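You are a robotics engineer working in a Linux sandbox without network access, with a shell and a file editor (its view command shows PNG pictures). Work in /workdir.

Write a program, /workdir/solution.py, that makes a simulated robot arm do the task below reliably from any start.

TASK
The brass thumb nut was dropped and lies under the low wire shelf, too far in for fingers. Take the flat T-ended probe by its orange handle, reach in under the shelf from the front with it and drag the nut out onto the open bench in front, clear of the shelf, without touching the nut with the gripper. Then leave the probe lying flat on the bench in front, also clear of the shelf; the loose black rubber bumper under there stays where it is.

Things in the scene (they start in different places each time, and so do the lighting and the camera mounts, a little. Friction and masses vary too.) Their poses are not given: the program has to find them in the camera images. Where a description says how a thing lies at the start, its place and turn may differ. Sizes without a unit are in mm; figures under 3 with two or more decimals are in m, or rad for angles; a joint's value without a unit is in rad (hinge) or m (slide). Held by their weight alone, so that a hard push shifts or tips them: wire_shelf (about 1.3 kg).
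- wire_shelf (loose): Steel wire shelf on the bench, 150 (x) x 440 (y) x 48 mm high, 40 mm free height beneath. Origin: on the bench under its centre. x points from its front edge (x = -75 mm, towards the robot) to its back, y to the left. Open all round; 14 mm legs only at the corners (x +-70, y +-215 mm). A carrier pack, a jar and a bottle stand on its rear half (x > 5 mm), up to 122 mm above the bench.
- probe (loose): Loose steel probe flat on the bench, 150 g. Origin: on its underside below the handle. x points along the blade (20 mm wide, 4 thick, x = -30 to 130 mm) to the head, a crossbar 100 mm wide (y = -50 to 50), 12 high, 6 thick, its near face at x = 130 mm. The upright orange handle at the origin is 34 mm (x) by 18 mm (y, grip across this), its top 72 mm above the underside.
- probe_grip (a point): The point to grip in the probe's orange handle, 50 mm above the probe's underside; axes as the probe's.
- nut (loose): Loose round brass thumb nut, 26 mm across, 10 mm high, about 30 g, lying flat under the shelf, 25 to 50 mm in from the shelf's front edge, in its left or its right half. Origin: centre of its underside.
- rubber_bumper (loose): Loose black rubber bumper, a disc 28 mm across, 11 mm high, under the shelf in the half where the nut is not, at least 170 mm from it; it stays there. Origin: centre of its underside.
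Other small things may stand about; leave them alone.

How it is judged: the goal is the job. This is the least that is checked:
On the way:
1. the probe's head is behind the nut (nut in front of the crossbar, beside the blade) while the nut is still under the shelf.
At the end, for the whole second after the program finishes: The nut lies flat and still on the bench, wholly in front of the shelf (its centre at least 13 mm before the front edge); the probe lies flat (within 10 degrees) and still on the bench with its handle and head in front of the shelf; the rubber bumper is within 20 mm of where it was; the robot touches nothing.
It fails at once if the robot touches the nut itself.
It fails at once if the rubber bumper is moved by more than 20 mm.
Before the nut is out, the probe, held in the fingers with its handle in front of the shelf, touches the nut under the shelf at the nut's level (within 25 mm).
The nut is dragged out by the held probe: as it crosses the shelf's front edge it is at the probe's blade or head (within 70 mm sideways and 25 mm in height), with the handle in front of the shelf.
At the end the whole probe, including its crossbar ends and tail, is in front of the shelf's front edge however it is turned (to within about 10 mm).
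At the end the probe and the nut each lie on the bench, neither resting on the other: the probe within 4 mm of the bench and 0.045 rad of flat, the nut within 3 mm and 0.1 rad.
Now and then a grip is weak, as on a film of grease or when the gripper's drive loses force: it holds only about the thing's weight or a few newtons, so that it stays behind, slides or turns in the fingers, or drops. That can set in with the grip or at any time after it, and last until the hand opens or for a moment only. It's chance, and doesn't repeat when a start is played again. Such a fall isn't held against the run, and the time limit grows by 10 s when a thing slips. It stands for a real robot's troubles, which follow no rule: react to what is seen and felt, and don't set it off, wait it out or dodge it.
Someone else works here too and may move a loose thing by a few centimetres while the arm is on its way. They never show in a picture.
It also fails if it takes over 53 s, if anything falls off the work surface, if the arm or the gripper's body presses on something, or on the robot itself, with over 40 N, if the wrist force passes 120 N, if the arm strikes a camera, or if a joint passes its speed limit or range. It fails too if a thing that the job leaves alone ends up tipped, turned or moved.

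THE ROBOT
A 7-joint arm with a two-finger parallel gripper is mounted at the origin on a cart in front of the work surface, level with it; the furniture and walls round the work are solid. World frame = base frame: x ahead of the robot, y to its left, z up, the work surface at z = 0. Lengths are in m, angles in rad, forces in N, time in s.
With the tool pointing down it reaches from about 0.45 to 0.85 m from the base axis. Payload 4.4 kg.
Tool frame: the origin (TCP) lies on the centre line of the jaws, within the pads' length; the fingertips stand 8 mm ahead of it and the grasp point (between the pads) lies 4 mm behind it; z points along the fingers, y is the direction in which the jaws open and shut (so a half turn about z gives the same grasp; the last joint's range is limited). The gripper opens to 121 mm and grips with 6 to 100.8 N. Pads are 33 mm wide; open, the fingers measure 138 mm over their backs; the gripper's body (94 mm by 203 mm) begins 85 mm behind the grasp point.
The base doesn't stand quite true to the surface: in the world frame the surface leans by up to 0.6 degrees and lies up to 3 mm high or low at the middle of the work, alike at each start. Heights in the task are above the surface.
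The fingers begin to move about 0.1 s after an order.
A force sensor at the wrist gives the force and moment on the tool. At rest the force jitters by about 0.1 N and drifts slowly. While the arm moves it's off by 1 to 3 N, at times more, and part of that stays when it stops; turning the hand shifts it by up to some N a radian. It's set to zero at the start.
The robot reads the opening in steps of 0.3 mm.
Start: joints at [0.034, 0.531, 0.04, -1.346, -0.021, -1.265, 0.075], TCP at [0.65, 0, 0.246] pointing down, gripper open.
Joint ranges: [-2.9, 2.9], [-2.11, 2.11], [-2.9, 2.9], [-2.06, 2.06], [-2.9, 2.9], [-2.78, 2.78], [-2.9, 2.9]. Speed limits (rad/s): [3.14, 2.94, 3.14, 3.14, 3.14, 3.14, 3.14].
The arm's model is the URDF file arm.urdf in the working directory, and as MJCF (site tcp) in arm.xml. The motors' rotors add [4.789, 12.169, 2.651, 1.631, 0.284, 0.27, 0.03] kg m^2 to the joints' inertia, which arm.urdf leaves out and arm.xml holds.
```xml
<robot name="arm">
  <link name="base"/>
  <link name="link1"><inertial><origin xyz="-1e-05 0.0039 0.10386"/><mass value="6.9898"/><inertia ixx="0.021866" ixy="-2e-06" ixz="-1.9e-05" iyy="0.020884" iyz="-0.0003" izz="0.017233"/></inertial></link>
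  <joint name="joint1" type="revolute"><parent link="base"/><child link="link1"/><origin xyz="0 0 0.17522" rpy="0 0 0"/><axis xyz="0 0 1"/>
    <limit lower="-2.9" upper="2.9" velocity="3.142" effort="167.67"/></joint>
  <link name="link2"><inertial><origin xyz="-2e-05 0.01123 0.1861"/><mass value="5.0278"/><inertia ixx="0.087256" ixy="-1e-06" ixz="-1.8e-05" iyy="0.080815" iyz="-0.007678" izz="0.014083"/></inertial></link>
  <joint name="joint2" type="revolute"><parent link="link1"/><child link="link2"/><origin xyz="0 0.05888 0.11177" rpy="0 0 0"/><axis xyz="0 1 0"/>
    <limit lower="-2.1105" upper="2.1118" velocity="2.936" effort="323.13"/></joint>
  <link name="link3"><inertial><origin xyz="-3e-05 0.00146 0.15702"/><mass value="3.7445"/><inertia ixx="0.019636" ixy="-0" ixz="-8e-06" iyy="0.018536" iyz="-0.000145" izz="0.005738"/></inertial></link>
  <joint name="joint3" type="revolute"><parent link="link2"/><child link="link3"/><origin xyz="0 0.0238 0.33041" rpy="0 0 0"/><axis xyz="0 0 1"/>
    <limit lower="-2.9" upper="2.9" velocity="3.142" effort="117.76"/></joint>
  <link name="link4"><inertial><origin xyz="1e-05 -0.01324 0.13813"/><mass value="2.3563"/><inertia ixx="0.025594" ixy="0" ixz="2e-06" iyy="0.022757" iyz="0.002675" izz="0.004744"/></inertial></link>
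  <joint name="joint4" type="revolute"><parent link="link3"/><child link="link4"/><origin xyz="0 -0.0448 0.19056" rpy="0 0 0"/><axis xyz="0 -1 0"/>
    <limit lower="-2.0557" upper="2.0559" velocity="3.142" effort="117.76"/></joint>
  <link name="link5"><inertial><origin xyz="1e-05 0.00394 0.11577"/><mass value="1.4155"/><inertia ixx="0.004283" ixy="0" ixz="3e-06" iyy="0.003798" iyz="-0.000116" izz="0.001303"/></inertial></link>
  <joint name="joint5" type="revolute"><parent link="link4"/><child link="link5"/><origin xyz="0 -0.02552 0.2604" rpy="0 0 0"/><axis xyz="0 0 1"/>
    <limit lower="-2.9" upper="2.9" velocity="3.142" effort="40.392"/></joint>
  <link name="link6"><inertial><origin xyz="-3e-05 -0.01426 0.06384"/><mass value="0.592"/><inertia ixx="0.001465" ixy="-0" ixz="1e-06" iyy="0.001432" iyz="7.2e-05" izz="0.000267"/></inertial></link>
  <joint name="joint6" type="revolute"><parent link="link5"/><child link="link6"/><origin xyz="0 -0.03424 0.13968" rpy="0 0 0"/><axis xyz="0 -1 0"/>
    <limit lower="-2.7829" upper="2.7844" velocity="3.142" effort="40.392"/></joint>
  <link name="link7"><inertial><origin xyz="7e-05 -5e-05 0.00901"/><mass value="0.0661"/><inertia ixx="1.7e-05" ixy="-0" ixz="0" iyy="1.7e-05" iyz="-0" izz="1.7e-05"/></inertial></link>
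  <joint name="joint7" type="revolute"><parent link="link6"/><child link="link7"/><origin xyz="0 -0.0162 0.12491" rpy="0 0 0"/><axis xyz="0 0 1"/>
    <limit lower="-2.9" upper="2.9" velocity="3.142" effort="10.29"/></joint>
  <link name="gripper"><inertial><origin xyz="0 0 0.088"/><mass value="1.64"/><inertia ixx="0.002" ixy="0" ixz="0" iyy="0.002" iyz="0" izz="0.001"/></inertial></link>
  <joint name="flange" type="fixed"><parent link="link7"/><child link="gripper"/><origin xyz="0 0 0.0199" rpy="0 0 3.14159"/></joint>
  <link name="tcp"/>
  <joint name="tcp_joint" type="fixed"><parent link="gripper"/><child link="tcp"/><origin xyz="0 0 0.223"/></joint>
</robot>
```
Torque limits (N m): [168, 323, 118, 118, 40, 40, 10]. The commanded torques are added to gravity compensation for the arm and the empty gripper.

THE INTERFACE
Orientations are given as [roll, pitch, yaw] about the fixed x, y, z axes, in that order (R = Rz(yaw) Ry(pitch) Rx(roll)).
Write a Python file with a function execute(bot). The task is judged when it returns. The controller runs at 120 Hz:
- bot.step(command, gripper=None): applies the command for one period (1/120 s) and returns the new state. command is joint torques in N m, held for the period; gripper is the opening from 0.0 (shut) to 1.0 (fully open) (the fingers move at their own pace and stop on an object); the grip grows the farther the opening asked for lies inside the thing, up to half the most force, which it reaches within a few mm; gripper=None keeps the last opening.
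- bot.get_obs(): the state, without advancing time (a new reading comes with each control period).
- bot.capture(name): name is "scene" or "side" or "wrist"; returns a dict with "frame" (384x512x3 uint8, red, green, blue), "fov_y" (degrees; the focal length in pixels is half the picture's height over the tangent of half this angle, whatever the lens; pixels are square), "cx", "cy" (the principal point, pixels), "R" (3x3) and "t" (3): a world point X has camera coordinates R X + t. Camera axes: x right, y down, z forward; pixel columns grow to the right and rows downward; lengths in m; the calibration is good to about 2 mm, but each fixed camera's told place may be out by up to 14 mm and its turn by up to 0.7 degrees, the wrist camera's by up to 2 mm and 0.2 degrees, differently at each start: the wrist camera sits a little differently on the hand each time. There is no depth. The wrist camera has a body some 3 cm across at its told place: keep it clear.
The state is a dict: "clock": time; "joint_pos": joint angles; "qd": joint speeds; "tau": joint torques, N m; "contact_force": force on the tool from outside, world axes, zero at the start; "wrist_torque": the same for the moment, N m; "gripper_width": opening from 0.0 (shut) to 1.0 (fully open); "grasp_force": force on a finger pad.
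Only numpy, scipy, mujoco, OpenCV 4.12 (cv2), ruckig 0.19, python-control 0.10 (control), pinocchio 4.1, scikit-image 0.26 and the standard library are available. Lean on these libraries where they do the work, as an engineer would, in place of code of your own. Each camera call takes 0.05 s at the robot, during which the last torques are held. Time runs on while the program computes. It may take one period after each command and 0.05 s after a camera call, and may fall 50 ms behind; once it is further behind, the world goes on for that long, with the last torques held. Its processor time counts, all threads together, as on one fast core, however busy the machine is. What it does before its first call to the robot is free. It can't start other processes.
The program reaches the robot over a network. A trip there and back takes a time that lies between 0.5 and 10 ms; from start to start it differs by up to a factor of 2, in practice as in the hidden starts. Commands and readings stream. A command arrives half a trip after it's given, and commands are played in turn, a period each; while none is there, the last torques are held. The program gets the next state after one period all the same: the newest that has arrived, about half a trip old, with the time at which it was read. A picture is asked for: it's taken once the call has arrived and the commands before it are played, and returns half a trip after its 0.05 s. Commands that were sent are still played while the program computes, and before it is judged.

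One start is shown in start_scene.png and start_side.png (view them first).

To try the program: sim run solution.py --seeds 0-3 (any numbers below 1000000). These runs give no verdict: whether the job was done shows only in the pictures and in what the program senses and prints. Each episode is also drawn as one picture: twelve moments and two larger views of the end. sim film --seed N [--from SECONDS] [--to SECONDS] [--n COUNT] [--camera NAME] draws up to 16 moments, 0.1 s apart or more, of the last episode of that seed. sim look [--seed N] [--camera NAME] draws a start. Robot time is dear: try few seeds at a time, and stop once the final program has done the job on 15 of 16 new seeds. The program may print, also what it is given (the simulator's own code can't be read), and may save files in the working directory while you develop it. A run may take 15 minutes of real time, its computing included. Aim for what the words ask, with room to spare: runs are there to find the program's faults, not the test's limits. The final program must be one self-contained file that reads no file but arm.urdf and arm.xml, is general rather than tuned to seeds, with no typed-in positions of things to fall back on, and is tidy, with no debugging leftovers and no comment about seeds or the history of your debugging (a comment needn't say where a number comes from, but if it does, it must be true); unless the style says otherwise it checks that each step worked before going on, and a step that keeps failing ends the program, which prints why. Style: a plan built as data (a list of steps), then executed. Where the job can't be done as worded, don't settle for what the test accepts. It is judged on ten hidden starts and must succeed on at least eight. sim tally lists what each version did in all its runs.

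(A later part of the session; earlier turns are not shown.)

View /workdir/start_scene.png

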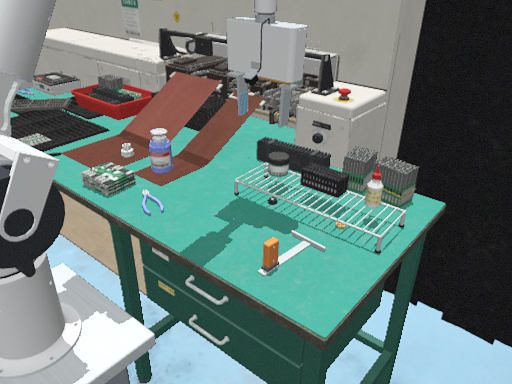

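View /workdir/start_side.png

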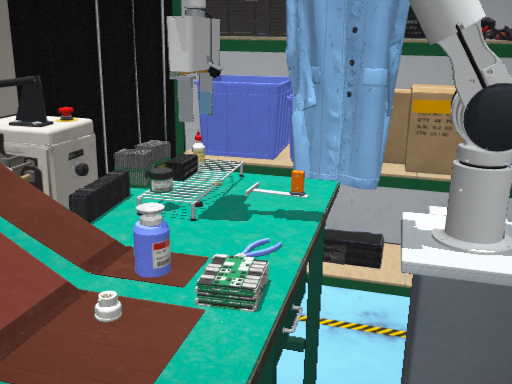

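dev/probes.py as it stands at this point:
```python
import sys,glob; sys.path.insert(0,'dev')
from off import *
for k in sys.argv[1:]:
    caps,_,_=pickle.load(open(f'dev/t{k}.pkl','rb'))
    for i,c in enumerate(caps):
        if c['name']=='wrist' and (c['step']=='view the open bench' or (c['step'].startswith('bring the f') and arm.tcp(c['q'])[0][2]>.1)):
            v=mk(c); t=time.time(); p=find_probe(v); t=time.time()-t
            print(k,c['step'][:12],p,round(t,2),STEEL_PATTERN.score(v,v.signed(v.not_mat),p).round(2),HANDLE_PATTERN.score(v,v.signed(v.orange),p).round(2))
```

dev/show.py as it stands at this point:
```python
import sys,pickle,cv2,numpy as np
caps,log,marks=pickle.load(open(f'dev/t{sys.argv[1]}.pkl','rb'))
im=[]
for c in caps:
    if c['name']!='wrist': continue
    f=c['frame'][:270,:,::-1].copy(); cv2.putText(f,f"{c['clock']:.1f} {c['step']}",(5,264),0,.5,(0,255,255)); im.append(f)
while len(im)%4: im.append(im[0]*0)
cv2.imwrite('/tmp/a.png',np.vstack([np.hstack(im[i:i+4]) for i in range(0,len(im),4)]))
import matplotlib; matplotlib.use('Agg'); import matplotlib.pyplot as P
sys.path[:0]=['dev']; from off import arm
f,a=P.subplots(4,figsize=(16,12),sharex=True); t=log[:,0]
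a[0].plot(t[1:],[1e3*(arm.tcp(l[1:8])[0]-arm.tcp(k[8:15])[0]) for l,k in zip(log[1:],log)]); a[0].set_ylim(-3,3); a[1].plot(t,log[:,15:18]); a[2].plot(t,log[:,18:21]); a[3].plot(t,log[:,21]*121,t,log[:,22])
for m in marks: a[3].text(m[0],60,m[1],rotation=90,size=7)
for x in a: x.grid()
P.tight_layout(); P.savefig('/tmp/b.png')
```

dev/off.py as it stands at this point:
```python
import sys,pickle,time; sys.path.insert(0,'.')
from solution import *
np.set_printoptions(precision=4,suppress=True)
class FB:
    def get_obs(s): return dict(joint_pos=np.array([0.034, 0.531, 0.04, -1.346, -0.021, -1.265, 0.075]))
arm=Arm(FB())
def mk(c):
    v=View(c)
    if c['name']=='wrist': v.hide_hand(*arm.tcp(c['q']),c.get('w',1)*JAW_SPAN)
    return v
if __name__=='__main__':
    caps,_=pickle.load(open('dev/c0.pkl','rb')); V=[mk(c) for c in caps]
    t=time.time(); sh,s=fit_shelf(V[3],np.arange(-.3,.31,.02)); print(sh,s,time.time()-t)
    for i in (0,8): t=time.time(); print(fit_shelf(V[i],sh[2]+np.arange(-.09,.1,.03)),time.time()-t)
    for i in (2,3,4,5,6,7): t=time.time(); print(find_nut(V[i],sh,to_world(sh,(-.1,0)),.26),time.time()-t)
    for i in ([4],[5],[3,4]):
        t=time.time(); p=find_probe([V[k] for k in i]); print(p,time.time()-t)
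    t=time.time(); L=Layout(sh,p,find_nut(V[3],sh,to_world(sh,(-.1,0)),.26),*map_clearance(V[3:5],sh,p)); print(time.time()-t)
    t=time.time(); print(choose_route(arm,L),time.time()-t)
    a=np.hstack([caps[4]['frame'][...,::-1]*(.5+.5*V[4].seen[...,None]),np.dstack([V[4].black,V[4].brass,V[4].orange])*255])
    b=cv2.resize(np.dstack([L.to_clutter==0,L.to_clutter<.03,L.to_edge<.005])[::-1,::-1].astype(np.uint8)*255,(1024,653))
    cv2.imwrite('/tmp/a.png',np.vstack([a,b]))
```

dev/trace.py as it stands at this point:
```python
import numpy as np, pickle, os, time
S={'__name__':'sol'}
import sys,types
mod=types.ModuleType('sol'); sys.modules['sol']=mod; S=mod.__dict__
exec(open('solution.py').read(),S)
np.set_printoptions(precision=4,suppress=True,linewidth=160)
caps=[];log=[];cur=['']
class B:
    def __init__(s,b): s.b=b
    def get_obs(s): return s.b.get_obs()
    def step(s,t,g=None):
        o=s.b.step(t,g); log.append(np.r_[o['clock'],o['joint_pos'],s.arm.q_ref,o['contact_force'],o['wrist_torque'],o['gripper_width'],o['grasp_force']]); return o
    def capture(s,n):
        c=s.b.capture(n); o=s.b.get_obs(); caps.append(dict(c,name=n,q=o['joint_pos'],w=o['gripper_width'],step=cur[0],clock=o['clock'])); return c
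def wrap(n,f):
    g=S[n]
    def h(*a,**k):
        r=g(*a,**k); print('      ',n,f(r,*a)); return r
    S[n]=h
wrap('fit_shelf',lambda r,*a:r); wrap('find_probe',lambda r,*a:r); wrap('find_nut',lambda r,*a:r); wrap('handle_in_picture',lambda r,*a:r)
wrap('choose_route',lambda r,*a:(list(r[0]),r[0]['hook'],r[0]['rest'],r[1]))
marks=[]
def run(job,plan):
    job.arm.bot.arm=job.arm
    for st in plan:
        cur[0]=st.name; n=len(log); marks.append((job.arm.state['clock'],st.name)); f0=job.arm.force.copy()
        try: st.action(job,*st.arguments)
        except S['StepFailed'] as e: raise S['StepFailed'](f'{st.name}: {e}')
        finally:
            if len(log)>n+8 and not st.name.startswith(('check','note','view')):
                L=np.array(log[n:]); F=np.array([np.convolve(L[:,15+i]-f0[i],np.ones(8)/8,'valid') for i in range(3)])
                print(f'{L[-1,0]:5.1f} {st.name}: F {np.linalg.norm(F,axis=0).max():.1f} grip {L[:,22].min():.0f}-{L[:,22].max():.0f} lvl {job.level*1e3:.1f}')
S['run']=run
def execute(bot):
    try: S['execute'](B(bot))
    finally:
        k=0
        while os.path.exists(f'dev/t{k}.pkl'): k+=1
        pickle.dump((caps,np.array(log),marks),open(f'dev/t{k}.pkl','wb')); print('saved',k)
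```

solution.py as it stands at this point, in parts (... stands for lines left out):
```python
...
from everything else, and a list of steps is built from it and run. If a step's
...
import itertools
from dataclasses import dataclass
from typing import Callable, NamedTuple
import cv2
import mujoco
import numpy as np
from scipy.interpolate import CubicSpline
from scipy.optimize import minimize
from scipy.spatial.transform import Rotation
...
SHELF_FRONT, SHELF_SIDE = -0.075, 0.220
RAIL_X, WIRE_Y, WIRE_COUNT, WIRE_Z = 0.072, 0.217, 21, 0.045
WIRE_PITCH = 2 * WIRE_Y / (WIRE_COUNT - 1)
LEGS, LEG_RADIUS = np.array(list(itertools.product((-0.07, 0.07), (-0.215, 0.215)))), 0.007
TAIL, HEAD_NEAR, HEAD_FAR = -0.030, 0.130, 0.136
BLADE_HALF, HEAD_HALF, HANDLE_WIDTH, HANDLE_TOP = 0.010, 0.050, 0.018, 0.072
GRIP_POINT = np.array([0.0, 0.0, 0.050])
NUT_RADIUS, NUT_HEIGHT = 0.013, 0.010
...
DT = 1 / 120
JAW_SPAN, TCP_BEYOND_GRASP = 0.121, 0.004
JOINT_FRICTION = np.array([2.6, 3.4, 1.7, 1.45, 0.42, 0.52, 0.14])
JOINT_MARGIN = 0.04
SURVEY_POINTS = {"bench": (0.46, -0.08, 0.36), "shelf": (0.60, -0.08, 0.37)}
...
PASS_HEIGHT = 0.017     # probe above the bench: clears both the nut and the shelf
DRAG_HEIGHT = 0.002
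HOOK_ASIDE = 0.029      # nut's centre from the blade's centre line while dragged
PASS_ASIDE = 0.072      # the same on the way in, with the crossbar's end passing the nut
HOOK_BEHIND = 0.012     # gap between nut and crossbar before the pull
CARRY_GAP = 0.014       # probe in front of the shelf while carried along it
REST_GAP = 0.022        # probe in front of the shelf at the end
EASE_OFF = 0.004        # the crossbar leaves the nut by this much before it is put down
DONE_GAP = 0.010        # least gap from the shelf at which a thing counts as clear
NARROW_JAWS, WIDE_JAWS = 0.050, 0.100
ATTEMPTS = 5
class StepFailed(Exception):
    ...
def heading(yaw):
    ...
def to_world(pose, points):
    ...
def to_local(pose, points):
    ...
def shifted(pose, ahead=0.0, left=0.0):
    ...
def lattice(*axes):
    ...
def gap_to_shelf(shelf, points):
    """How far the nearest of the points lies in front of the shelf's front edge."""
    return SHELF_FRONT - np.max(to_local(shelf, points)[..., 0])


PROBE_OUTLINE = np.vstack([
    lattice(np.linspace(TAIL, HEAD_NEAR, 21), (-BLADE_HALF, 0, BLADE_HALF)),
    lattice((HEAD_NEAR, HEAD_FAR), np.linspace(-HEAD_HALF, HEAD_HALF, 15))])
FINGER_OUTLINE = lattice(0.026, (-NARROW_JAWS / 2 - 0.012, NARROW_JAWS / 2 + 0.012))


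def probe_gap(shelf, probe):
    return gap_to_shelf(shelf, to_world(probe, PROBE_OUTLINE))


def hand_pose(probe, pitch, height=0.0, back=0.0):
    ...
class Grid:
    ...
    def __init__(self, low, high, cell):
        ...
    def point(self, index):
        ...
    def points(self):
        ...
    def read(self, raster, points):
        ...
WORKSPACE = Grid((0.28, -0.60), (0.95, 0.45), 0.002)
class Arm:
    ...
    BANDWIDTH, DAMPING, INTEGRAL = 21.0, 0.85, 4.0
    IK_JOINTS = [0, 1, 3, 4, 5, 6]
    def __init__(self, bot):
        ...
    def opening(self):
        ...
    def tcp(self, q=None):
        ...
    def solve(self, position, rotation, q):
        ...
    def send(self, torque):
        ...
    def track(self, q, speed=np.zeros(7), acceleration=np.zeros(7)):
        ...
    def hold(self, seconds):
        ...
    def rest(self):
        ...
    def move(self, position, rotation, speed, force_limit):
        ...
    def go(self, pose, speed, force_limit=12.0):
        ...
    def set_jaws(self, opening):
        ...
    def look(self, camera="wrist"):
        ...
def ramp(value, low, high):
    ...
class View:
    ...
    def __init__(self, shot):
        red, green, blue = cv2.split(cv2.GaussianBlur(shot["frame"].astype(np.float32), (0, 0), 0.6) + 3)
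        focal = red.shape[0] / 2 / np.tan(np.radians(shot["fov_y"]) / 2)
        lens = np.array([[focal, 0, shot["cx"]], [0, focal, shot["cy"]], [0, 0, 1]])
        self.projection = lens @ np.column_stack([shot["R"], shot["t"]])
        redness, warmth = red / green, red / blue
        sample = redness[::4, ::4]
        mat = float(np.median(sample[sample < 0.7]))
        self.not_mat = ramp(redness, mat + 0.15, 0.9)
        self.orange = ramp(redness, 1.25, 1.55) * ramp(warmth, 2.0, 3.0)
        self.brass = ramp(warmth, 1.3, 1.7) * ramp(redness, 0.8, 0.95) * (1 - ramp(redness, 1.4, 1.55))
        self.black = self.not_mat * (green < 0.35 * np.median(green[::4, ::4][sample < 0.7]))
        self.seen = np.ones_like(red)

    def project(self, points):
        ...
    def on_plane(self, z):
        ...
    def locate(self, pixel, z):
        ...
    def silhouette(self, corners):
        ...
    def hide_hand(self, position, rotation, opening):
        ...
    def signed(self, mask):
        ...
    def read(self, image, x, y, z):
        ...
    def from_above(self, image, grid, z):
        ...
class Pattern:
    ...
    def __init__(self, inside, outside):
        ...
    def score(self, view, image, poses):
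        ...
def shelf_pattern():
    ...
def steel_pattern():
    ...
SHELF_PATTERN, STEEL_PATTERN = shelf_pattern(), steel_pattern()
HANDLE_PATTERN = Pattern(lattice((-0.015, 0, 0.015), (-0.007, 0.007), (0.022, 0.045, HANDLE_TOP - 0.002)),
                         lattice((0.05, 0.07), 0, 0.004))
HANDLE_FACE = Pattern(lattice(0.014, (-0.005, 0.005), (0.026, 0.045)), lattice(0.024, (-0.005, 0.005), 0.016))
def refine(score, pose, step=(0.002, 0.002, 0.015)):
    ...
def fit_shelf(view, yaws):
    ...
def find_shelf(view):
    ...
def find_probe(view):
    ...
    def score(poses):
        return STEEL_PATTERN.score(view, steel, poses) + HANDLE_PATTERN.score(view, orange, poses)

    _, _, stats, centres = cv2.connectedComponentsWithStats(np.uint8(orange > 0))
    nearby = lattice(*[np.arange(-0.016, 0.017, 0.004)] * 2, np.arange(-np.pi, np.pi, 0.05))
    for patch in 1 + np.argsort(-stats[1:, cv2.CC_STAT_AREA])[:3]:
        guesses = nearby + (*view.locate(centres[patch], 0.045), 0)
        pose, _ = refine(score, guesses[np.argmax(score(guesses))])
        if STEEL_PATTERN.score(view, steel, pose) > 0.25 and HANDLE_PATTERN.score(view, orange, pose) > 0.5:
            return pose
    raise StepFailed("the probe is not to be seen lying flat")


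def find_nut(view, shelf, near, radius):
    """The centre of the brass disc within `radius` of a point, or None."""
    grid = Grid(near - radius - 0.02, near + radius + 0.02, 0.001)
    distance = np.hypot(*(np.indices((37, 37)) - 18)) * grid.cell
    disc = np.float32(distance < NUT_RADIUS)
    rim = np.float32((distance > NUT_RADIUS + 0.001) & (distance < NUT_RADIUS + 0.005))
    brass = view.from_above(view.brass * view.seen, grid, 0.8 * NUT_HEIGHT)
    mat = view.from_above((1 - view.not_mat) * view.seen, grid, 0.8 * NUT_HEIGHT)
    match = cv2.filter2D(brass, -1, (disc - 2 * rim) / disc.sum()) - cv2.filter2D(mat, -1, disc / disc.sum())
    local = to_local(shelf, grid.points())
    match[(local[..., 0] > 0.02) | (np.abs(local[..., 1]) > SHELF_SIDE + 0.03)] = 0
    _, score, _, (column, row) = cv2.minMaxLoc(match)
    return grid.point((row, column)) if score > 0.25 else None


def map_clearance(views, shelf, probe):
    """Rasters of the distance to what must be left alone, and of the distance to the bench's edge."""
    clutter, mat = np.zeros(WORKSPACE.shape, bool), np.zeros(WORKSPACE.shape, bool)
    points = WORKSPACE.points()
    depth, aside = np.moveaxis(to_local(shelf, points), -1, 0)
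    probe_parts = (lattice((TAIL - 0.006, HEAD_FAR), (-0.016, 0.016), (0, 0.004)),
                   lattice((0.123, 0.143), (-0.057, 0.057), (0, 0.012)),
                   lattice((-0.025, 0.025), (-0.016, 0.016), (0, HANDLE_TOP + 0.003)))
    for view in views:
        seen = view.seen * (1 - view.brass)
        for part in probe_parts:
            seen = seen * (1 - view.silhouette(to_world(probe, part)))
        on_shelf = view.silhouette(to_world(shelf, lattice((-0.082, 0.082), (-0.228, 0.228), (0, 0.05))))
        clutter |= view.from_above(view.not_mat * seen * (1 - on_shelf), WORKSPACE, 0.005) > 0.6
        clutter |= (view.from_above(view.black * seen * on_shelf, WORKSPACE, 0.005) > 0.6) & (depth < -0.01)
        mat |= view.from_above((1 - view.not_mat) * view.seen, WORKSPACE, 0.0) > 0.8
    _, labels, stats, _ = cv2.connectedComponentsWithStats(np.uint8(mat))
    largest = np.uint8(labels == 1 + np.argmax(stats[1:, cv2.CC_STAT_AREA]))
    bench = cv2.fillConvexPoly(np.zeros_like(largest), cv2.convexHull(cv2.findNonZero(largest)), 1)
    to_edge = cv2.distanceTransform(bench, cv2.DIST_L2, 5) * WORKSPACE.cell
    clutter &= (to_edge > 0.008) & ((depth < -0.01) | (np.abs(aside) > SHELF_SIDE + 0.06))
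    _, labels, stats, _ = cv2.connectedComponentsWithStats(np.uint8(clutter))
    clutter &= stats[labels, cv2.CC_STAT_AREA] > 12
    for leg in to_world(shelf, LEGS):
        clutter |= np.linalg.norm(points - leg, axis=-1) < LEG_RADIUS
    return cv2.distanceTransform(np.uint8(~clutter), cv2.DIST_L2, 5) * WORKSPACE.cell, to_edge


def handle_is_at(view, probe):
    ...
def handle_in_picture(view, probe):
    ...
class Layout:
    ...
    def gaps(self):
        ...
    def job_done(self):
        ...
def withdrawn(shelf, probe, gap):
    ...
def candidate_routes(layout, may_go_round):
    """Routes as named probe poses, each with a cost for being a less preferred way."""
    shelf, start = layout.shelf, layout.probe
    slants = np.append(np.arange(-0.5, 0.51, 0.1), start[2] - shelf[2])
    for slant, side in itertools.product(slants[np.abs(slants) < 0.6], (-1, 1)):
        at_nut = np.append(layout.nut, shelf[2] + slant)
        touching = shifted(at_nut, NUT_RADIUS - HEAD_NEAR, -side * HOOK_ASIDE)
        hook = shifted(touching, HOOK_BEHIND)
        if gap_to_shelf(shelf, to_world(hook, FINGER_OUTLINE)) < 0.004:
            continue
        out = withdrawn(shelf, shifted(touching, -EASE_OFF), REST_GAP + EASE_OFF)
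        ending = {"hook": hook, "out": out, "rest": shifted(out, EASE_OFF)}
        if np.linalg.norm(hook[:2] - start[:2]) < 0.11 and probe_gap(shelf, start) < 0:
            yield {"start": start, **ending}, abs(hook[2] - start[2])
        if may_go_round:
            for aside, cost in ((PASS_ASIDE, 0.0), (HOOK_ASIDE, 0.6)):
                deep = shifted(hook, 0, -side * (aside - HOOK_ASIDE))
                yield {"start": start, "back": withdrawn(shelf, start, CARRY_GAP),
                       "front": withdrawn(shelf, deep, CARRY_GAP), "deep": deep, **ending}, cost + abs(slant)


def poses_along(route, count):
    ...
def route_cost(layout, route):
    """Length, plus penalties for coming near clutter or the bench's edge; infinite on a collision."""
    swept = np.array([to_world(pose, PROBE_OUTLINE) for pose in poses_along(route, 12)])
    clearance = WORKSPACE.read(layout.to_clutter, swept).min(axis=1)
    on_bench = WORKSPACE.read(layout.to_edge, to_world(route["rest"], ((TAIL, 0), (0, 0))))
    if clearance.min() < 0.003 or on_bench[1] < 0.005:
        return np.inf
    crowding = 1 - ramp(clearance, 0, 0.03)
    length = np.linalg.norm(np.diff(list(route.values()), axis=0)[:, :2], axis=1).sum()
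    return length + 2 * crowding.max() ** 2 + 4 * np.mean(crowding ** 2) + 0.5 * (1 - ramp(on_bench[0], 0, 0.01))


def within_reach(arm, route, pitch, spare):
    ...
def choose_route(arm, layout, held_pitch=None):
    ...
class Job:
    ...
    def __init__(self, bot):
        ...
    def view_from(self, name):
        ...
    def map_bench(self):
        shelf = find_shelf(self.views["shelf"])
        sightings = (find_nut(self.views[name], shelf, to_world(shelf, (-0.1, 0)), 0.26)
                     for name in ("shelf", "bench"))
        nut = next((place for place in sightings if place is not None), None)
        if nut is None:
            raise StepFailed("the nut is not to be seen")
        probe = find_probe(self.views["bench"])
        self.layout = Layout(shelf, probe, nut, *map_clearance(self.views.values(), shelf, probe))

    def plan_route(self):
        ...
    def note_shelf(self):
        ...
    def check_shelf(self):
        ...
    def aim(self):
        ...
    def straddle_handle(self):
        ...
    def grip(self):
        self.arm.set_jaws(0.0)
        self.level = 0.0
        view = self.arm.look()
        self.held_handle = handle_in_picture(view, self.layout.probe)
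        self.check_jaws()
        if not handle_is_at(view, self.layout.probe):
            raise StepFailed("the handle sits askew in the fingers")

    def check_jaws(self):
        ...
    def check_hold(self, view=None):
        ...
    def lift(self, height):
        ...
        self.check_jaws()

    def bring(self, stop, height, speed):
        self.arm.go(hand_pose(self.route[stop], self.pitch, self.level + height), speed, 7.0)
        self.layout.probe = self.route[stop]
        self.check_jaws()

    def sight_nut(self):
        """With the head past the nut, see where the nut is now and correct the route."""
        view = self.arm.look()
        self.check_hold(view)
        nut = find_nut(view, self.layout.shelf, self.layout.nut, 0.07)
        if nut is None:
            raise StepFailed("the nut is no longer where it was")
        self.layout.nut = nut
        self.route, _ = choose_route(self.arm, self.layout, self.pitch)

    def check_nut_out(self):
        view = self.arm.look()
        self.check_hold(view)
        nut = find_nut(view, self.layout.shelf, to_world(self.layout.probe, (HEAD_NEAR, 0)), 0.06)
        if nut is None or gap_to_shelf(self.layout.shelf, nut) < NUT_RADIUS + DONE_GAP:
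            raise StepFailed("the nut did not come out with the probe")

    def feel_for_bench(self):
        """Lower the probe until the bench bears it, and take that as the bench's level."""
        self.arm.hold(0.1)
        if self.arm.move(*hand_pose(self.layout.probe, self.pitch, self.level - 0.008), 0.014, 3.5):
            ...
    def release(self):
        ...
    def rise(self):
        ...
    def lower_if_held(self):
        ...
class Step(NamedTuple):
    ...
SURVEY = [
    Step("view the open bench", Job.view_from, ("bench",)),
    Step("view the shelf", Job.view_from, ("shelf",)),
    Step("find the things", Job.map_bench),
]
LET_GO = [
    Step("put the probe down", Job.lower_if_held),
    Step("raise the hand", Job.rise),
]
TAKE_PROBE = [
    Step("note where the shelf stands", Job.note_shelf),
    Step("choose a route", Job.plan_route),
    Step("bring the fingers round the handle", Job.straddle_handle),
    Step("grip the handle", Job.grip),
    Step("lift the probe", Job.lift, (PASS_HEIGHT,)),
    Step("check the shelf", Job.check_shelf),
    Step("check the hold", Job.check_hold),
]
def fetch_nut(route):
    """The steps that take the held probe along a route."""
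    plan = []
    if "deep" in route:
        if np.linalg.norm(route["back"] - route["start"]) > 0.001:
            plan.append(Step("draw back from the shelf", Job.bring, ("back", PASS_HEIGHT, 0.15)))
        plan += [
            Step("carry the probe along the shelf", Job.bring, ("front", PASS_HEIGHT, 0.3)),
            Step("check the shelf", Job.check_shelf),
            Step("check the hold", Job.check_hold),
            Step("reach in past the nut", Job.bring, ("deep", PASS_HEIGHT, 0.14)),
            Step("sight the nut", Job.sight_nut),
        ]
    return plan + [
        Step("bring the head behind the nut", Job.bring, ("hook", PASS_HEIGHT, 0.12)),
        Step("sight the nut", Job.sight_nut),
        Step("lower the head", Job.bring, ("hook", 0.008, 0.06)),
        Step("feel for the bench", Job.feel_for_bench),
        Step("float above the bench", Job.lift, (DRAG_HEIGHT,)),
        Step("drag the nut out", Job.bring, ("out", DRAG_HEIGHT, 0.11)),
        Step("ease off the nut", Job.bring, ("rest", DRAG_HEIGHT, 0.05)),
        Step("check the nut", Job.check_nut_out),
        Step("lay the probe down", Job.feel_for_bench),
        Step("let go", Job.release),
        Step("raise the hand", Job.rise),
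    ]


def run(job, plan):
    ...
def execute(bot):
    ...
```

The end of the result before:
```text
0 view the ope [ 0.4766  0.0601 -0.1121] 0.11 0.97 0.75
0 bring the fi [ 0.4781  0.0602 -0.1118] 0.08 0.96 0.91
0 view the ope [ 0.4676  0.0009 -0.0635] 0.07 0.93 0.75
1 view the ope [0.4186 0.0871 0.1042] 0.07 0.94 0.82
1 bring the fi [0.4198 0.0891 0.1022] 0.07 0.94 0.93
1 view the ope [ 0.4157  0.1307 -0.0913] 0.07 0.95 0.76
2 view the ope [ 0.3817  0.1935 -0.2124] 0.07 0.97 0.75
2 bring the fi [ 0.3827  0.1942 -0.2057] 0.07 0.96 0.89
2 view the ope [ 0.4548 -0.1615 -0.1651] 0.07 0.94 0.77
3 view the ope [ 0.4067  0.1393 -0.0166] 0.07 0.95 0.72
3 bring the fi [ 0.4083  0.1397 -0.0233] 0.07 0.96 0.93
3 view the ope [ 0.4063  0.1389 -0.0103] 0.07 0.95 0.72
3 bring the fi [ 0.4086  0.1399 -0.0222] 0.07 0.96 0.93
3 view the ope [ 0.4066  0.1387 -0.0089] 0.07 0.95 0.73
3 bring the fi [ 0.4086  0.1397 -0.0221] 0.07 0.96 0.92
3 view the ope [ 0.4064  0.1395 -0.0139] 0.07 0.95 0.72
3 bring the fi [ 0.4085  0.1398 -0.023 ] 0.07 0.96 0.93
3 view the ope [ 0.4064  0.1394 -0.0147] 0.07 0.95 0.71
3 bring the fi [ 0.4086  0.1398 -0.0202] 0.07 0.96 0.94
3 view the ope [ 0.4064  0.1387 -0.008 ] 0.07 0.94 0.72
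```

```bash
cd /workdir && python - <<'E'
exec(open('dev/ed.py').read())
rep('ramp(redness, 1.25, 1.55) * ramp(warmth, 2.0, 3.0)','ramp(redness, 1.2, 1.45) * ramp(green / blue, 1.3, 1.7)')
rep('(1 - ramp(redness, 1.4, 1.55))','(1 - ramp(redness, 1.35, 1.5))')
rep('orange, pose) > 0.5:','orange, pose) > 0.45:')
save()
E
python dev/probes.py 0 1 2 | cut -c1-80
cat > dev/go.sh <<'E'
sim run dev/trace.py --seeds $1 > /tmp/out.txt; cat /tmp/out.txt >> dev/all.txt
grep -E "^seed.*(ran|fail|:)|peaks|At [0-9]|Done|Giving|saved|Error|Trace" /tmp/out.txt | grep -v drawn
E
sh dev/go.sh 12-17
```

```text
0 view the ope [ 0.4771  0.06   -0.1118] 0.11 0.97 0.78
0 bring the fi [ 0.478   0.0602 -0.1125] 0.07 0.96 0.92
0 view the ope [ 0.4677  0.001  -0.0598] 0.07 0.94 0.81
1 view the ope [0.4187 0.0878 0.0996] 0.06 0.94 0.83
1 bring the fi [0.4198 0.0891 0.1019] 0.06 0.94 0.93
1 view the ope [ 0.4157  0.1308 -0.0938] 0.06 0.95 0.77
2 view the ope [ 0.3814  0.1927 -0.2036] 0.06 0.96 0.77
2 bring the fi [ 0.3827  0.1942 -0.2056] 0.08 0.96 0.89
2 view the ope [ 0.4554 -0.1614 -0.1708] 0.06 0.91 0.83
seed 12: ran (19.9 s, 0.62 s of it while the program computed)
  peaks (forces smoothed over 0.04 s; joint_speed as a share of its limit): {'wrist_N': 10.04, 'joint_speed': 0.31}
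    Done: the nut lies 33 mm and the probe 23 mm clear of the shelf.
    saved 4
seed 13: ran (30.12 s, 1.07 s of it while the program computed)
  peaks (forces smoothed over 0.04 s; joint_speed as a share of its limit): {'wrist_N': 9.83, 'joint_speed': 0.31}; upsets: ['probe was moved 32 mm at 3.1 s']
    At 7.4 s, check the hold: the probe has slipped in the fingers.
    Done: the nut lies 31 mm and the probe 22 mm clear of the shelf.
    saved 7
seed 14: ran (20.22 s, 0.64 s of it while the program computed)
  peaks (forces smoothed over 0.04 s; joint_speed as a share of its limit): {'wrist_N': 10.58, 'joint_speed': 0.31}
    Done: the nut lies 31 mm and the probe 22 mm clear of the shelf.
    saved 5
seed 15: ran (19.92 s, 0.63 s of it while the program computed)
  peaks (forces smoothed over 0.04 s; joint_speed as a share of its limit): {'wrist_N': 11.77, 'joint_speed': 0.31}
    Done: the nut lies 33 mm and the probe 23 mm clear of the shelf.
    saved 6
seed 16: ran (19.8 s, 0.59 s of it while the program computed)
  peaks (forces smoothed over 0.04 s; joint_speed as a share of its limit): {'wrist_N': 8.99, 'joint_speed': 0.31}; upsets: ['probe was moved 20 mm at 3.0 s']
    Done: the nut lies 31 mm and the probe 21 mm clear of the shelf.
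    saved 9
seed 17: ran (19.22 s, 0.54 s of it while the program computed)
  peaks (forces smoothed over 0.04 s; joint_speed as a share of its limit): {'wrist_N': 9.87, 'joint_speed': 0.31}
    Done: the nut lies 32 mm and the probe 22 mm clear of the shelf.
    saved 8
```

```bash
cd /workdir && awk '/^seed 13: ran/,/saved/' /tmp/out.txt | cut -c1-190 | head -45; python dev/show.py 7
```

View /tmp/a.png

View /tmp/b.png

```text
seed 13: ran (30.12 s, 1.07 s of it while the program computed)
  peaks (forces smoothed over 0.04 s; joint_speed as a share of its limit): {'wrist_N': 9.83, 'joint_speed': 0.31}; upsets: ['probe was moved 32 mm at 3.1 s']
  printed:
           fit_shelf (array([ 0.6929, -0.1183, -0.0492]), 0.8434971355899918)
           find_nut [ 0.6611 -0.2114]
           find_probe [0.4725 0.2081 0.0041]
           fit_shelf (array([ 0.6884, -0.1157, -0.0423]), 0.5922775131040979)
           choose_route (['start', 'back', 'front', 'deep', 'hook', 'out', 'rest'], array([ 0.5576, -0.1772, -0.0492]), array([ 0.457 , -0.1723, -0.0492]), np.float64(0.1))
           find_probe [0.4551 0.1817 0.0152]
           choose_route (['start', 'back', 'front', 'deep', 'hook', 'out', 'rest'], array([ 0.5576, -0.1772, -0.0492]), array([ 0.457 , -0.1723, -0.0492]), np.float64(0.15000000000000002))
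           find_probe [0.4553 0.1814 0.0191]
           choose_route (['start', 'back', 'front', 'deep', 'hook', 'out', 'rest'], array([ 0.5576, -0.1772, -0.0492]), array([ 0.457 , -0.1723, -0.0492]), np.float64(0.15000000000000002))
      5.8 bring the fingers round the handle: F 3.2 grip 0-0 lvl 0.0
           handle_in_picture [291.7452 218.0639  27.6222  61.5071]
      6.7 grip the handle: F 0.6 grip 0-50 lvl 0.0
      7.1 lift the probe: F 1.8 grip 10-13 lvl 0.0
           fit_shelf (array([ 0.6888, -0.1156, -0.0437]), 0.6320211277352876)
           handle_in_picture [289.4228 212.6904  25.7038  67.9778]
    At 7.4 s, check the hold: the probe has slipped in the fingers.
      8.6 put the probe down: F 1.6 grip 0-10 lvl 0.0
      9.3 raise the hand: F 3.0 grip 0-0 lvl 0.0
           fit_shelf (array([ 0.6929, -0.1183, -0.0493]), 0.8447865761048955)
           find_nut [ 0.661  -0.2114]
           find_probe [0.455  0.1815 0.0107]
           fit_shelf (array([ 0.6884, -0.1157, -0.0424]), 0.5924899188637889)
           choose_route (['start', 'back', 'front', 'deep', 'hook', 'out', 'rest'], array([ 0.5575, -0.1772, -0.0493]), array([ 0.4569, -0.1723, -0.0493]), np.float64(0.15000000000000002))
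           find_probe [0.4553 0.181  0.0218]
           choose_route (['start', 'back', 'front', 'deep', 'hook', 'out', 'rest'], array([ 0.5575, -0.1772, -0.0493]), array([ 0.4569, -0.1723, -0.0493]), np.float64(0.15000000000000002))
     14.6 bring the fingers round the handle: F 3.0 grip 0-0 lvl 0.0
           handle_in_picture [291.746  218.0492  27.647   61.5506]
     15.5 grip the handle: F 1.0 grip 0-50 lvl 0.0
     16.0 lift the probe: F 2.3 grip 50-50 lvl 0.0
           fit_shelf (array([ 0.6887, -0.1157, -0.0433]), 0.632844317203716)
           handle_in_picture [291.7347 218.1034  27.6469  61.5323]
     18.2 carry the probe along the shelf: F 2.1 grip 50-50 lvl 0.0
           fit_shelf (array([ 0.6886, -0.1159, -0.0435]), 0.4033391855281942)
           handle_in_picture [291.6944 218.0937  27.6809  61.5218]
     19.8 reach in past the nut: F 1.5 grip 50-50 lvl 0.0
           handle_in_picture [291.6931 218.0993  27.693   61.5063]
           find_nut [ 0.661  -0.2104]
           choose_route (['start', 'hook', 'out', 'rest'], array([ 0.5575, -0.1762, -0.0493]), array([ 0.457 , -0.1713, -0.0493]), np.float64(0.15000000000000002))
     19.9 sight the nut: F 0.3 grip 50-50 lvl 0.0
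     20.6 bring the head behind the nut: F 2.0 grip 50-50 lvl 0.0
           handle_in_picture [291.6915 218.0907  27.6963  61.5227]
           find_nut [ 0.661  -0.2114]
```

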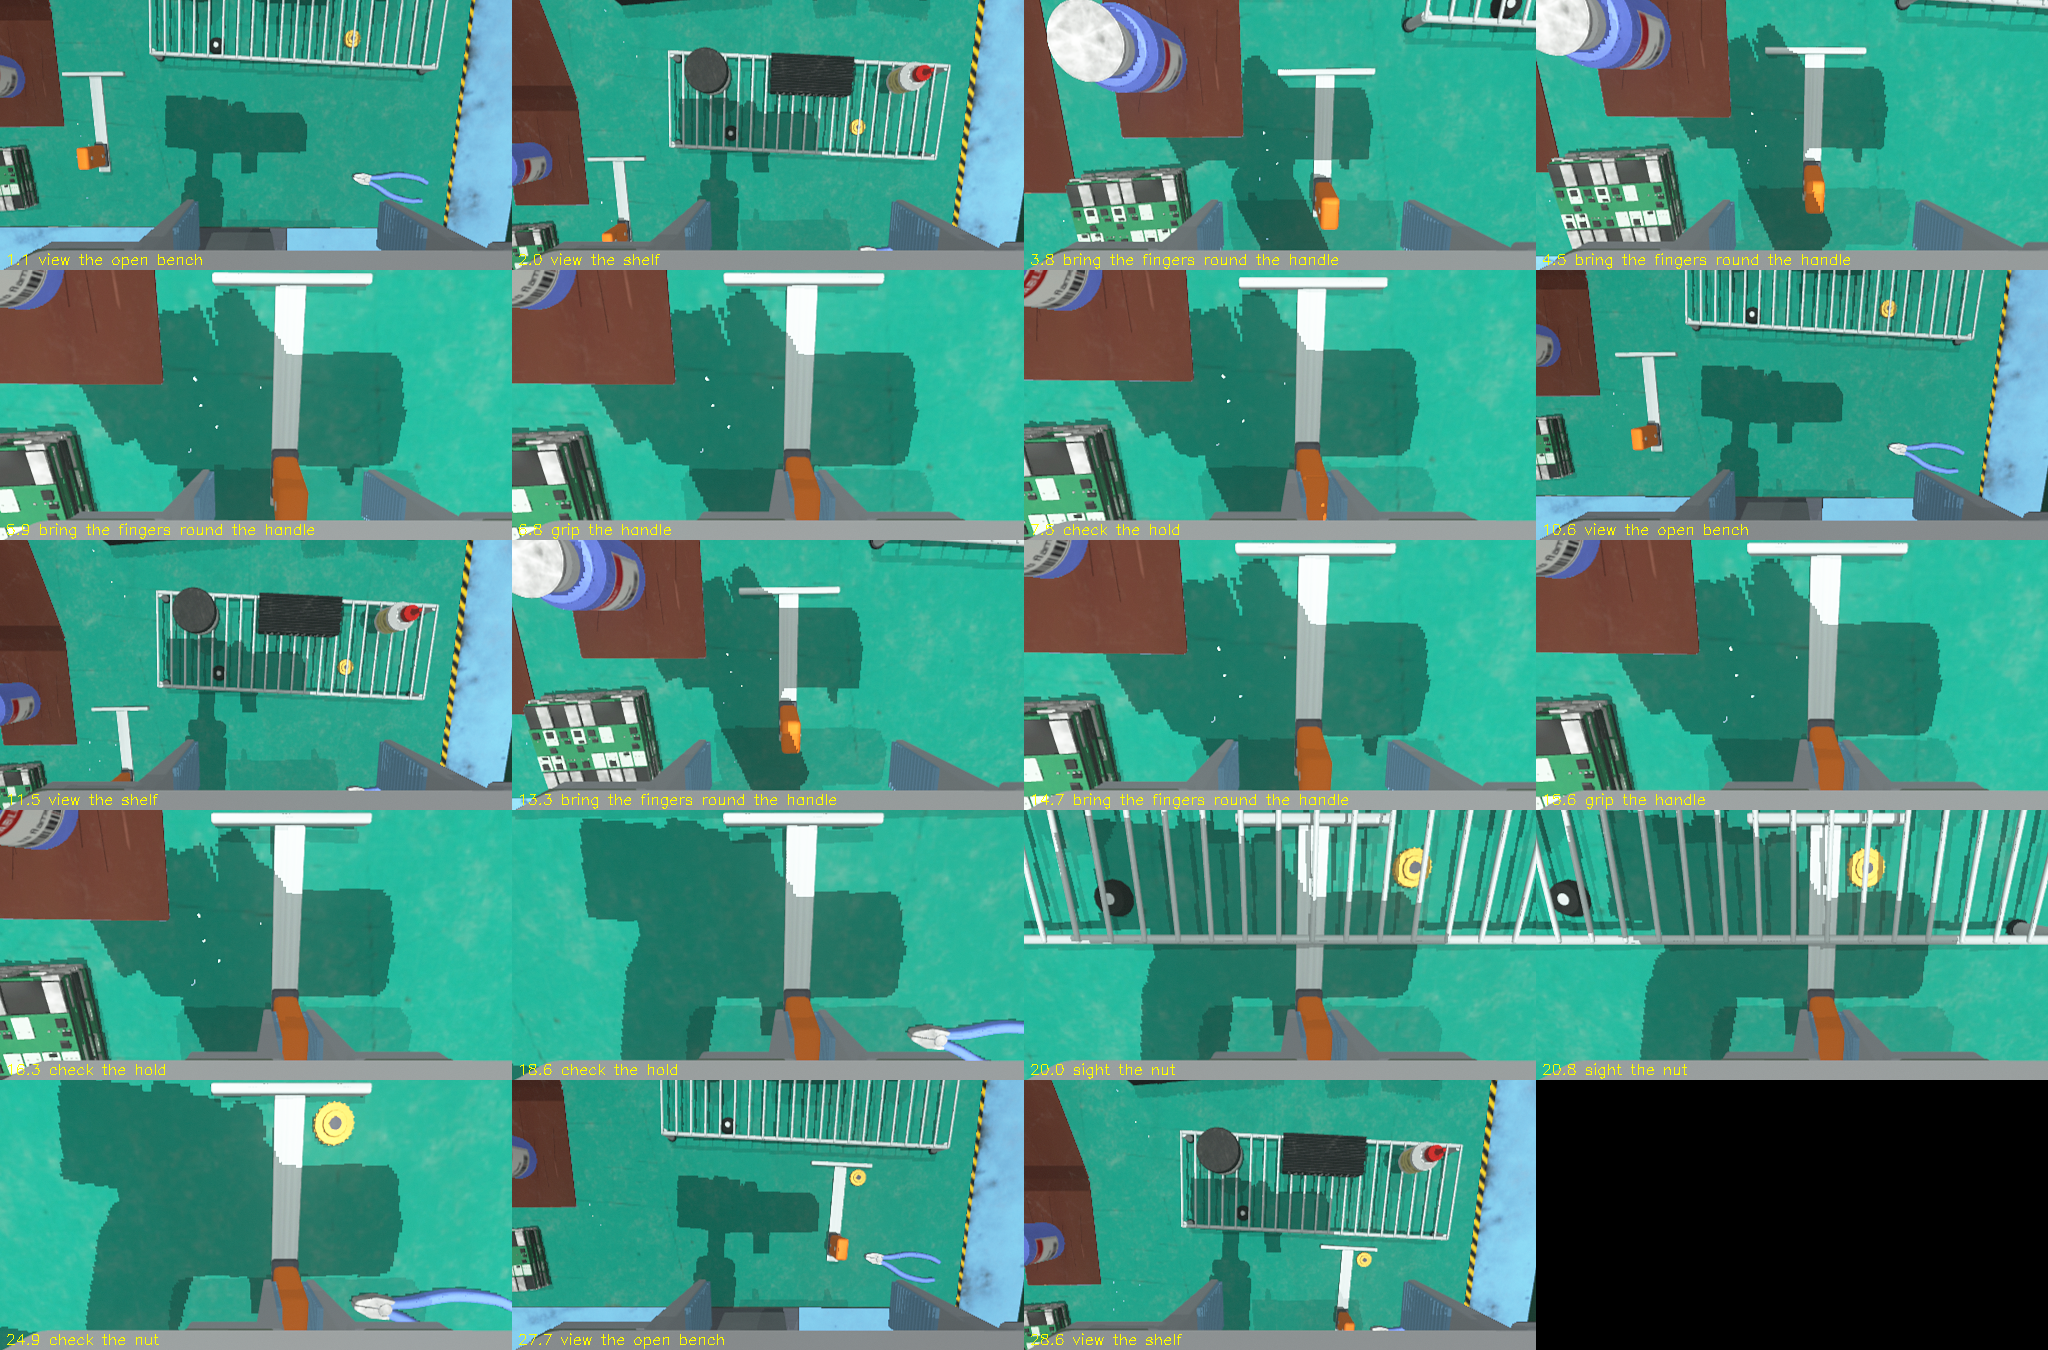

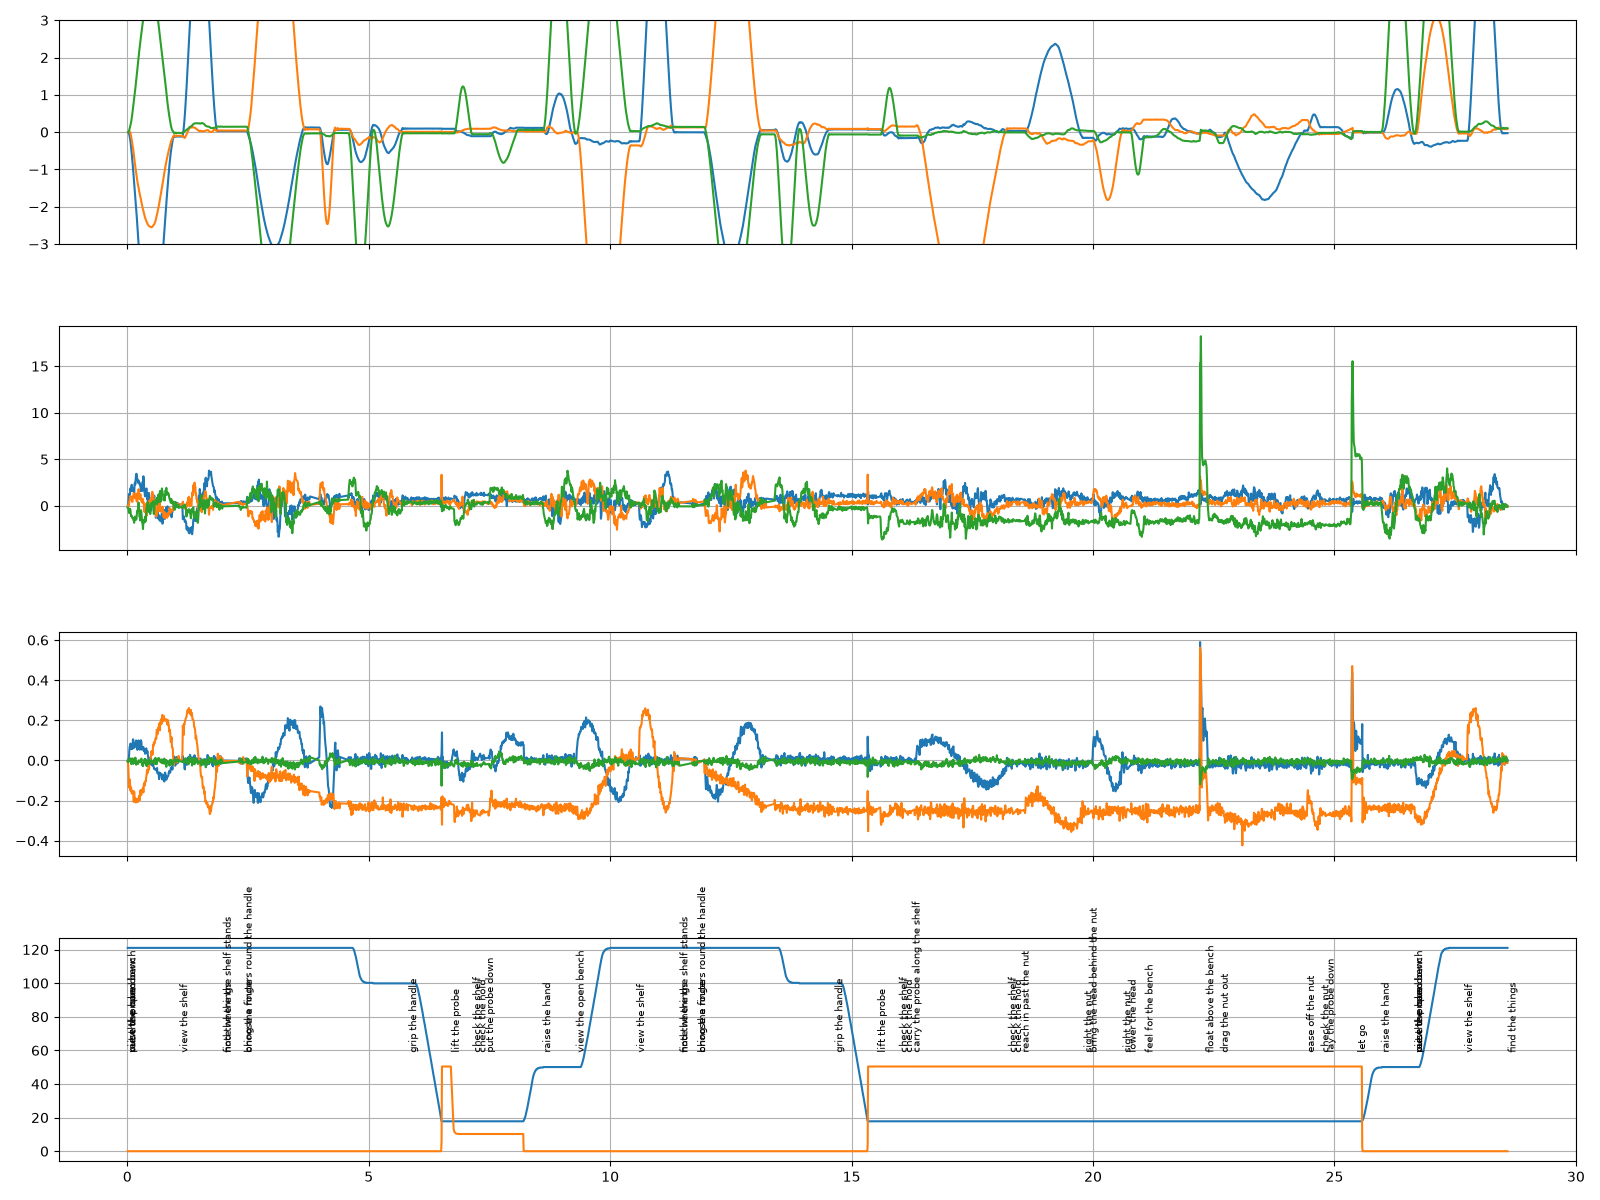

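```bash
cd /workdir && python - <<'E'
exec(open('dev/ed.py').read())
rep('''    if clearance.min() < 0.003 or on_bench[1] < 0.005:
        return np.inf
    crowding = 1 - ramp(clearance, 0, 0.03)
''','''    # The probe may start close beside something; only what follows its getting clear counts.
    clearance = clearance[np.argmax(clearance > 0.008):]
    if clearance.min() < 0.003 or on_bench[1] < 0.005:
        return np.inf
    crowding = 1 - ramp(clearance, 0, 0.03)
''')
rep('''    return length + 2 * crowding.max() ** 2 + 4 * np.mean(crowding ** 2) + 0.5 * (1 - ramp(on_bench[0], 0, 0.01))
''','''    overhang = 1 - ramp(on_bench[0], 0, 0.01)
    return length + 2 * crowding[-3 * samples:].max() ** 2 + 4 * np.mean(crowding ** 2) + 0.5 * overhang
''')
rep('''    swept = np.array([to_world(pose, PROBE_OUTLINE) for pose in poses_along(route, 12)])''','''    samples = 16
    swept = np.array([to_world(pose, PROBE_OUTLINE) for pose in poses_along(route, samples)])''')
rep('''        hook = shifted(touching, HOOK_BEHIND)
        if gap_to_shelf(shelf, to_world(hook, FINGER_OUTLINE)) < 0.004:
            continue
''','''        room_behind = gap_to_shelf(shelf, to_world(touching, FINGER_OUTLINE)) - 0.005
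        if room_behind < 0.005:
            continue
        hook = shifted(touching, min(HOOK_BEHIND, room_behind))
''')
rep('lattice(0.026, (-NARROW','lattice(0.022, (-NARROW')
a=s.index('    def sight_nut('); b=s.index('    def check_nut_out')
s=s[:a]+'''    def sight_nut(self):
        view = self.arm.look()
        self.check_hold(view)
        self.layout.nut = find_nut([view], self.layout.shelf, to_world(self.layout.probe, (HEAD_NEAR, 0)), 0.13)

    def hook_nut(self):
        """Move the raised head until a fresh picture shows it just behind the nut."""
        for _ in range(4):
            self.sight_nut()
            self.route, _ = choose_route(self.arm, self.layout, self.pitch)
            if np.linalg.norm(self.route["hook"] - self.layout.probe) < 0.003:
                return
            self.bring("hook", PASS_HEIGHT, 0.12)
        raise StepFailed("the nut does not keep still")

'''+s[b:]
rep('''        view = self.arm.look()
        self.check_hold(view)
        nut = find_nut(view, self.layout.shelf, to_world(self.layout.probe, (HEAD_NEAR, 0)), 0.06)
        if nut is None or gap_to_shelf(self.layout.shelf, nut) < NUT_RADIUS + DONE_GAP:
''','''        self.sight_nut()
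        if self.layout.gaps()[0] < DONE_GAP:
''')
rep('''            Step("sight the nut", Job.sight_nut),
        ]''','''        ]''')
rep('''Job.bring, ("hook", PASS_HEIGHT, 0.12)),
        Step("sight the nut", Job.sight_nut),
''','''Job.hook_nut),
''')
a=s.index('def find_nut('); b=s.index('def map_clearance')
s=s[:a]+'''def find_nut(views, shelf, near, radius):
    """The centre of the best brass disc within `radius` of a point, short of the shelf's rear half."""
    grid = Grid(near - radius, near + radius, 0.001)
    distance = np.hypot(*(np.indices((37, 37)) - 18)) * grid.cell
    disc = np.float32(distance < NUT_RADIUS)
    rim = np.float32((distance > NUT_RADIUS + 0.001) & (distance < NUT_RADIUS + 0.005))
    local = to_local(shelf, grid.points())
    allowed = (local[..., 0] < 0.02) & (np.abs(local[..., 1]) < SHELF_SIDE + 0.03)
    matches = []
    for view in views:
        brass = view.from_above(view.brass * view.seen, grid, 0.8 * NUT_HEIGHT)
        mat = view.from_above((1 - view.not_mat) * view.seen, grid, 0.8 * NUT_HEIGHT)
        match = (cv2.filter2D(brass, -1, disc - 2 * rim) - cv2.filter2D(mat, -1, disc)) / disc.sum()
        _, score, _, (column, row) = cv2.minMaxLoc(match, np.uint8(allowed))
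        matches.append((score, row, column))
    score, *cell = max(matches)
    if score < 0.25:
        raise StepFailed("the nut is not to be seen")
    return grid.point(cell)


'''+s[b:]
a=s.index('        sightings = ('); b=s.index('        probe = find_probe(self.views')
s=s[:a]+'''        nut = find_nut(self.views.values(), shelf, to_world(shelf, (-0.1, 0)), 0.27)
'''+s[b:]
save()
E
cat > dev/nuts.py <<'E'
import sys,glob; sys.path.insert(0,'dev')
from off import *
import solution
real=cv2.minMaxLoc; rec=[]
def mm(m,mask=None):
    r=real(m,mask)
    if mask is not None:
        k=mask.copy(); cv2.circle(k,r[3],30,0,-1); rec.append((round(r[1],2),round(real(m,k)[1],2)))
    return r
cv2.minMaxLoc=mm
for k in sys.argv[1:]:
    caps,_,_=pickle.load(open(f'dev/t{k}.pkl','rb')); W=[c for c in caps if c['name']=='wrist']
    sh=find_shelf(mk(W[1])); rec.clear()
    for c in W:
        if c['step'].startswith('view') or 'nut' in c['step']:
            try: find_nut([mk(c)],sh,to_world(sh,(-.1,0)),.27)
            except StepFailed: pass
    print(k,rec)
E
python dev/nuts.py 0 1 2 4 5 6 7 8 9
cat > dev/fault.py <<'E'
# test harness: slackens the fingers part-way through one step, until the program opens them
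exec(open('dev/trace.py').read())
STEP,DELAY=open('dev/fault.txt').read().strip().split('|'); F=dict(n=0,on=False,used=False)
_s=B.step
def step(s,t,g=None):
    if cur[0]==STEP and not F['used']:
        F['n']+=1
        if F['n']>float(DELAY)*120: F['on']=F['used']=True
    if F['on']:
        if g>.3: F['on']=False
        else: g=.0186/.121
    return _s(s,t,g)
B.step=step
E
f(){ echo "$2" > dev/fault.txt; echo "== $2"; sim run dev/fault.py --seeds $1 > /tmp/out_$1.txt; grep -E "^seed|peaks|At [0-9]|Done|Giving|saved|Error|Trace" /tmp/out_$1.txt; }
f 1 "reach in past the nut|0.7"; f 2 "drag the nut out|0.7"; f 4 "carry the probe along the shelf|0.8"; f 29 "bring the head behind the nut|0.4"
```

```text
0 [(0.7, 0.03), (0.64, 0.0), (0.72, 0.01), (0.75, 0.01), (0.88, 0.03), (0.87, 0.0)]
1 [(0.73, 0.04), (0.7, 0.0), (0.7, 0.0), (0.77, 0.0), (0.88, 0.0), (0.87, 0.05), (0.85, 0.0)]
2 [(0.72, 0.0), (0.72, 0.0), (0.75, 0.0), (0.75, 0.0), (0.91, 0.0), (0.9, 0.03), (0.86, 0.03)]
4 [(0.72, 0.07), (0.76, 0.0), (0.71, 0.0), (0.65, 0.0), (0.72, 0.13), (0.84, 0.2), (0.86, 0.0)]
5 [(0.7, 0.31), (0.69, 0.0), (0.71, 0.02), (0.7, 0.02), (0.85, 0.01), (0.85, 0.04), (0.89, 0.05)]
6 [(0.7, 0.36), (0.71, 0.0), (0.69, 0.02), (0.8, 0.02), (0.87, 0.02), (0.84, 0.06), (0.85, 0.05)]
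7 [(0.73, 0.0), (0.7, 0.0), (0.72, 0.0), (0.71, 0.0), (0.72, 0.02), (0.74, 0.02), (0.88, 0.02), (0.87, 0.14), (0.86, 0.04)]
8 [(0.76, 0.06), (0.72, 0.0), (0.71, 0.01), (0.82, 0.01), (0.87, 0.01), (0.88, 0.03), (0.89, 0.0)]
9 [(0.71, 0.05), (0.72, 0.0), (0.72, 0.01), (0.71, 0.01), (0.87, 0.01), (0.88, 0.08), (0.88, 0.03)]
== reach in past the nut|0.7
seed 1: ran (29.02 s, 1.08 s of it while the program computed)
  peaks (forces smoothed over 0.04 s; joint_speed as a share of its limit): {'wrist_N': 9.3, 'joint_speed': 0.32}
    At 10.2 s, bring the head behind the nut: the probe has slipped in the fingers.
    Done: the nut lies 33 mm and the probe 23 mm clear of the shelf.
    saved 10
seed 1 drawn, picture: /workdir/pics/film_12_1.png
== drag the nut out|0.7
seed 2: ran (33.49 s, 1.18 s of it while the program computed)
  peaks (forces smoothed over 0.04 s; joint_speed as a share of its limit): {'wrist_N': 10.59, 'joint_speed': 0.32}; upsets: ['probe was moved 19 mm at 3.3 s']
    At 15.8 s, check the nut: the probe has slipped in the fingers.
    Done: the nut lies 31 mm and the probe 20 mm clear of the shelf.
    saved 11
seed 2 drawn, picture: /workdir/pics/film_13_2.png
== carry the probe along the shelf|0.8
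seed 4: ran (29.7 s, 1.02 s of it while the program computed)
  peaks (forces smoothed over 0.04 s; joint_speed as a share of its limit): {'wrist_N': 9.34, 'joint_speed': 0.33}
    At 9.3 s, check the hold: the probe has slipped in the fingers.
    Done: the nut lies 33 mm and the probe 22 mm clear of the shelf.
    saved 12
seed 4 drawn, picture: /workdir/pics/film_14_4.png
== bring the head behind the nut|0.4
seed 29: ran (32.85 s, 1.38 s of it while the program computed)
  peaks (forces smoothed over 0.04 s; joint_speed as a share of its limit): {'wrist_N': 8.4, 'joint_speed': 0.35}
    At 2.0 s, find the things: the probe is not to be seen lying flat.
    At 3.9 s, find the things: the probe is not to be seen lying flat.
    At 14.8 s, bring the head behind the nut: the probe has slipped in the fingers.
    Done: the nut lies 32 mm and the probe 22 mm clear of the shelf.
    saved 13
seed 29 drawn, picture: /workdir/pics/film_15_29.png
```

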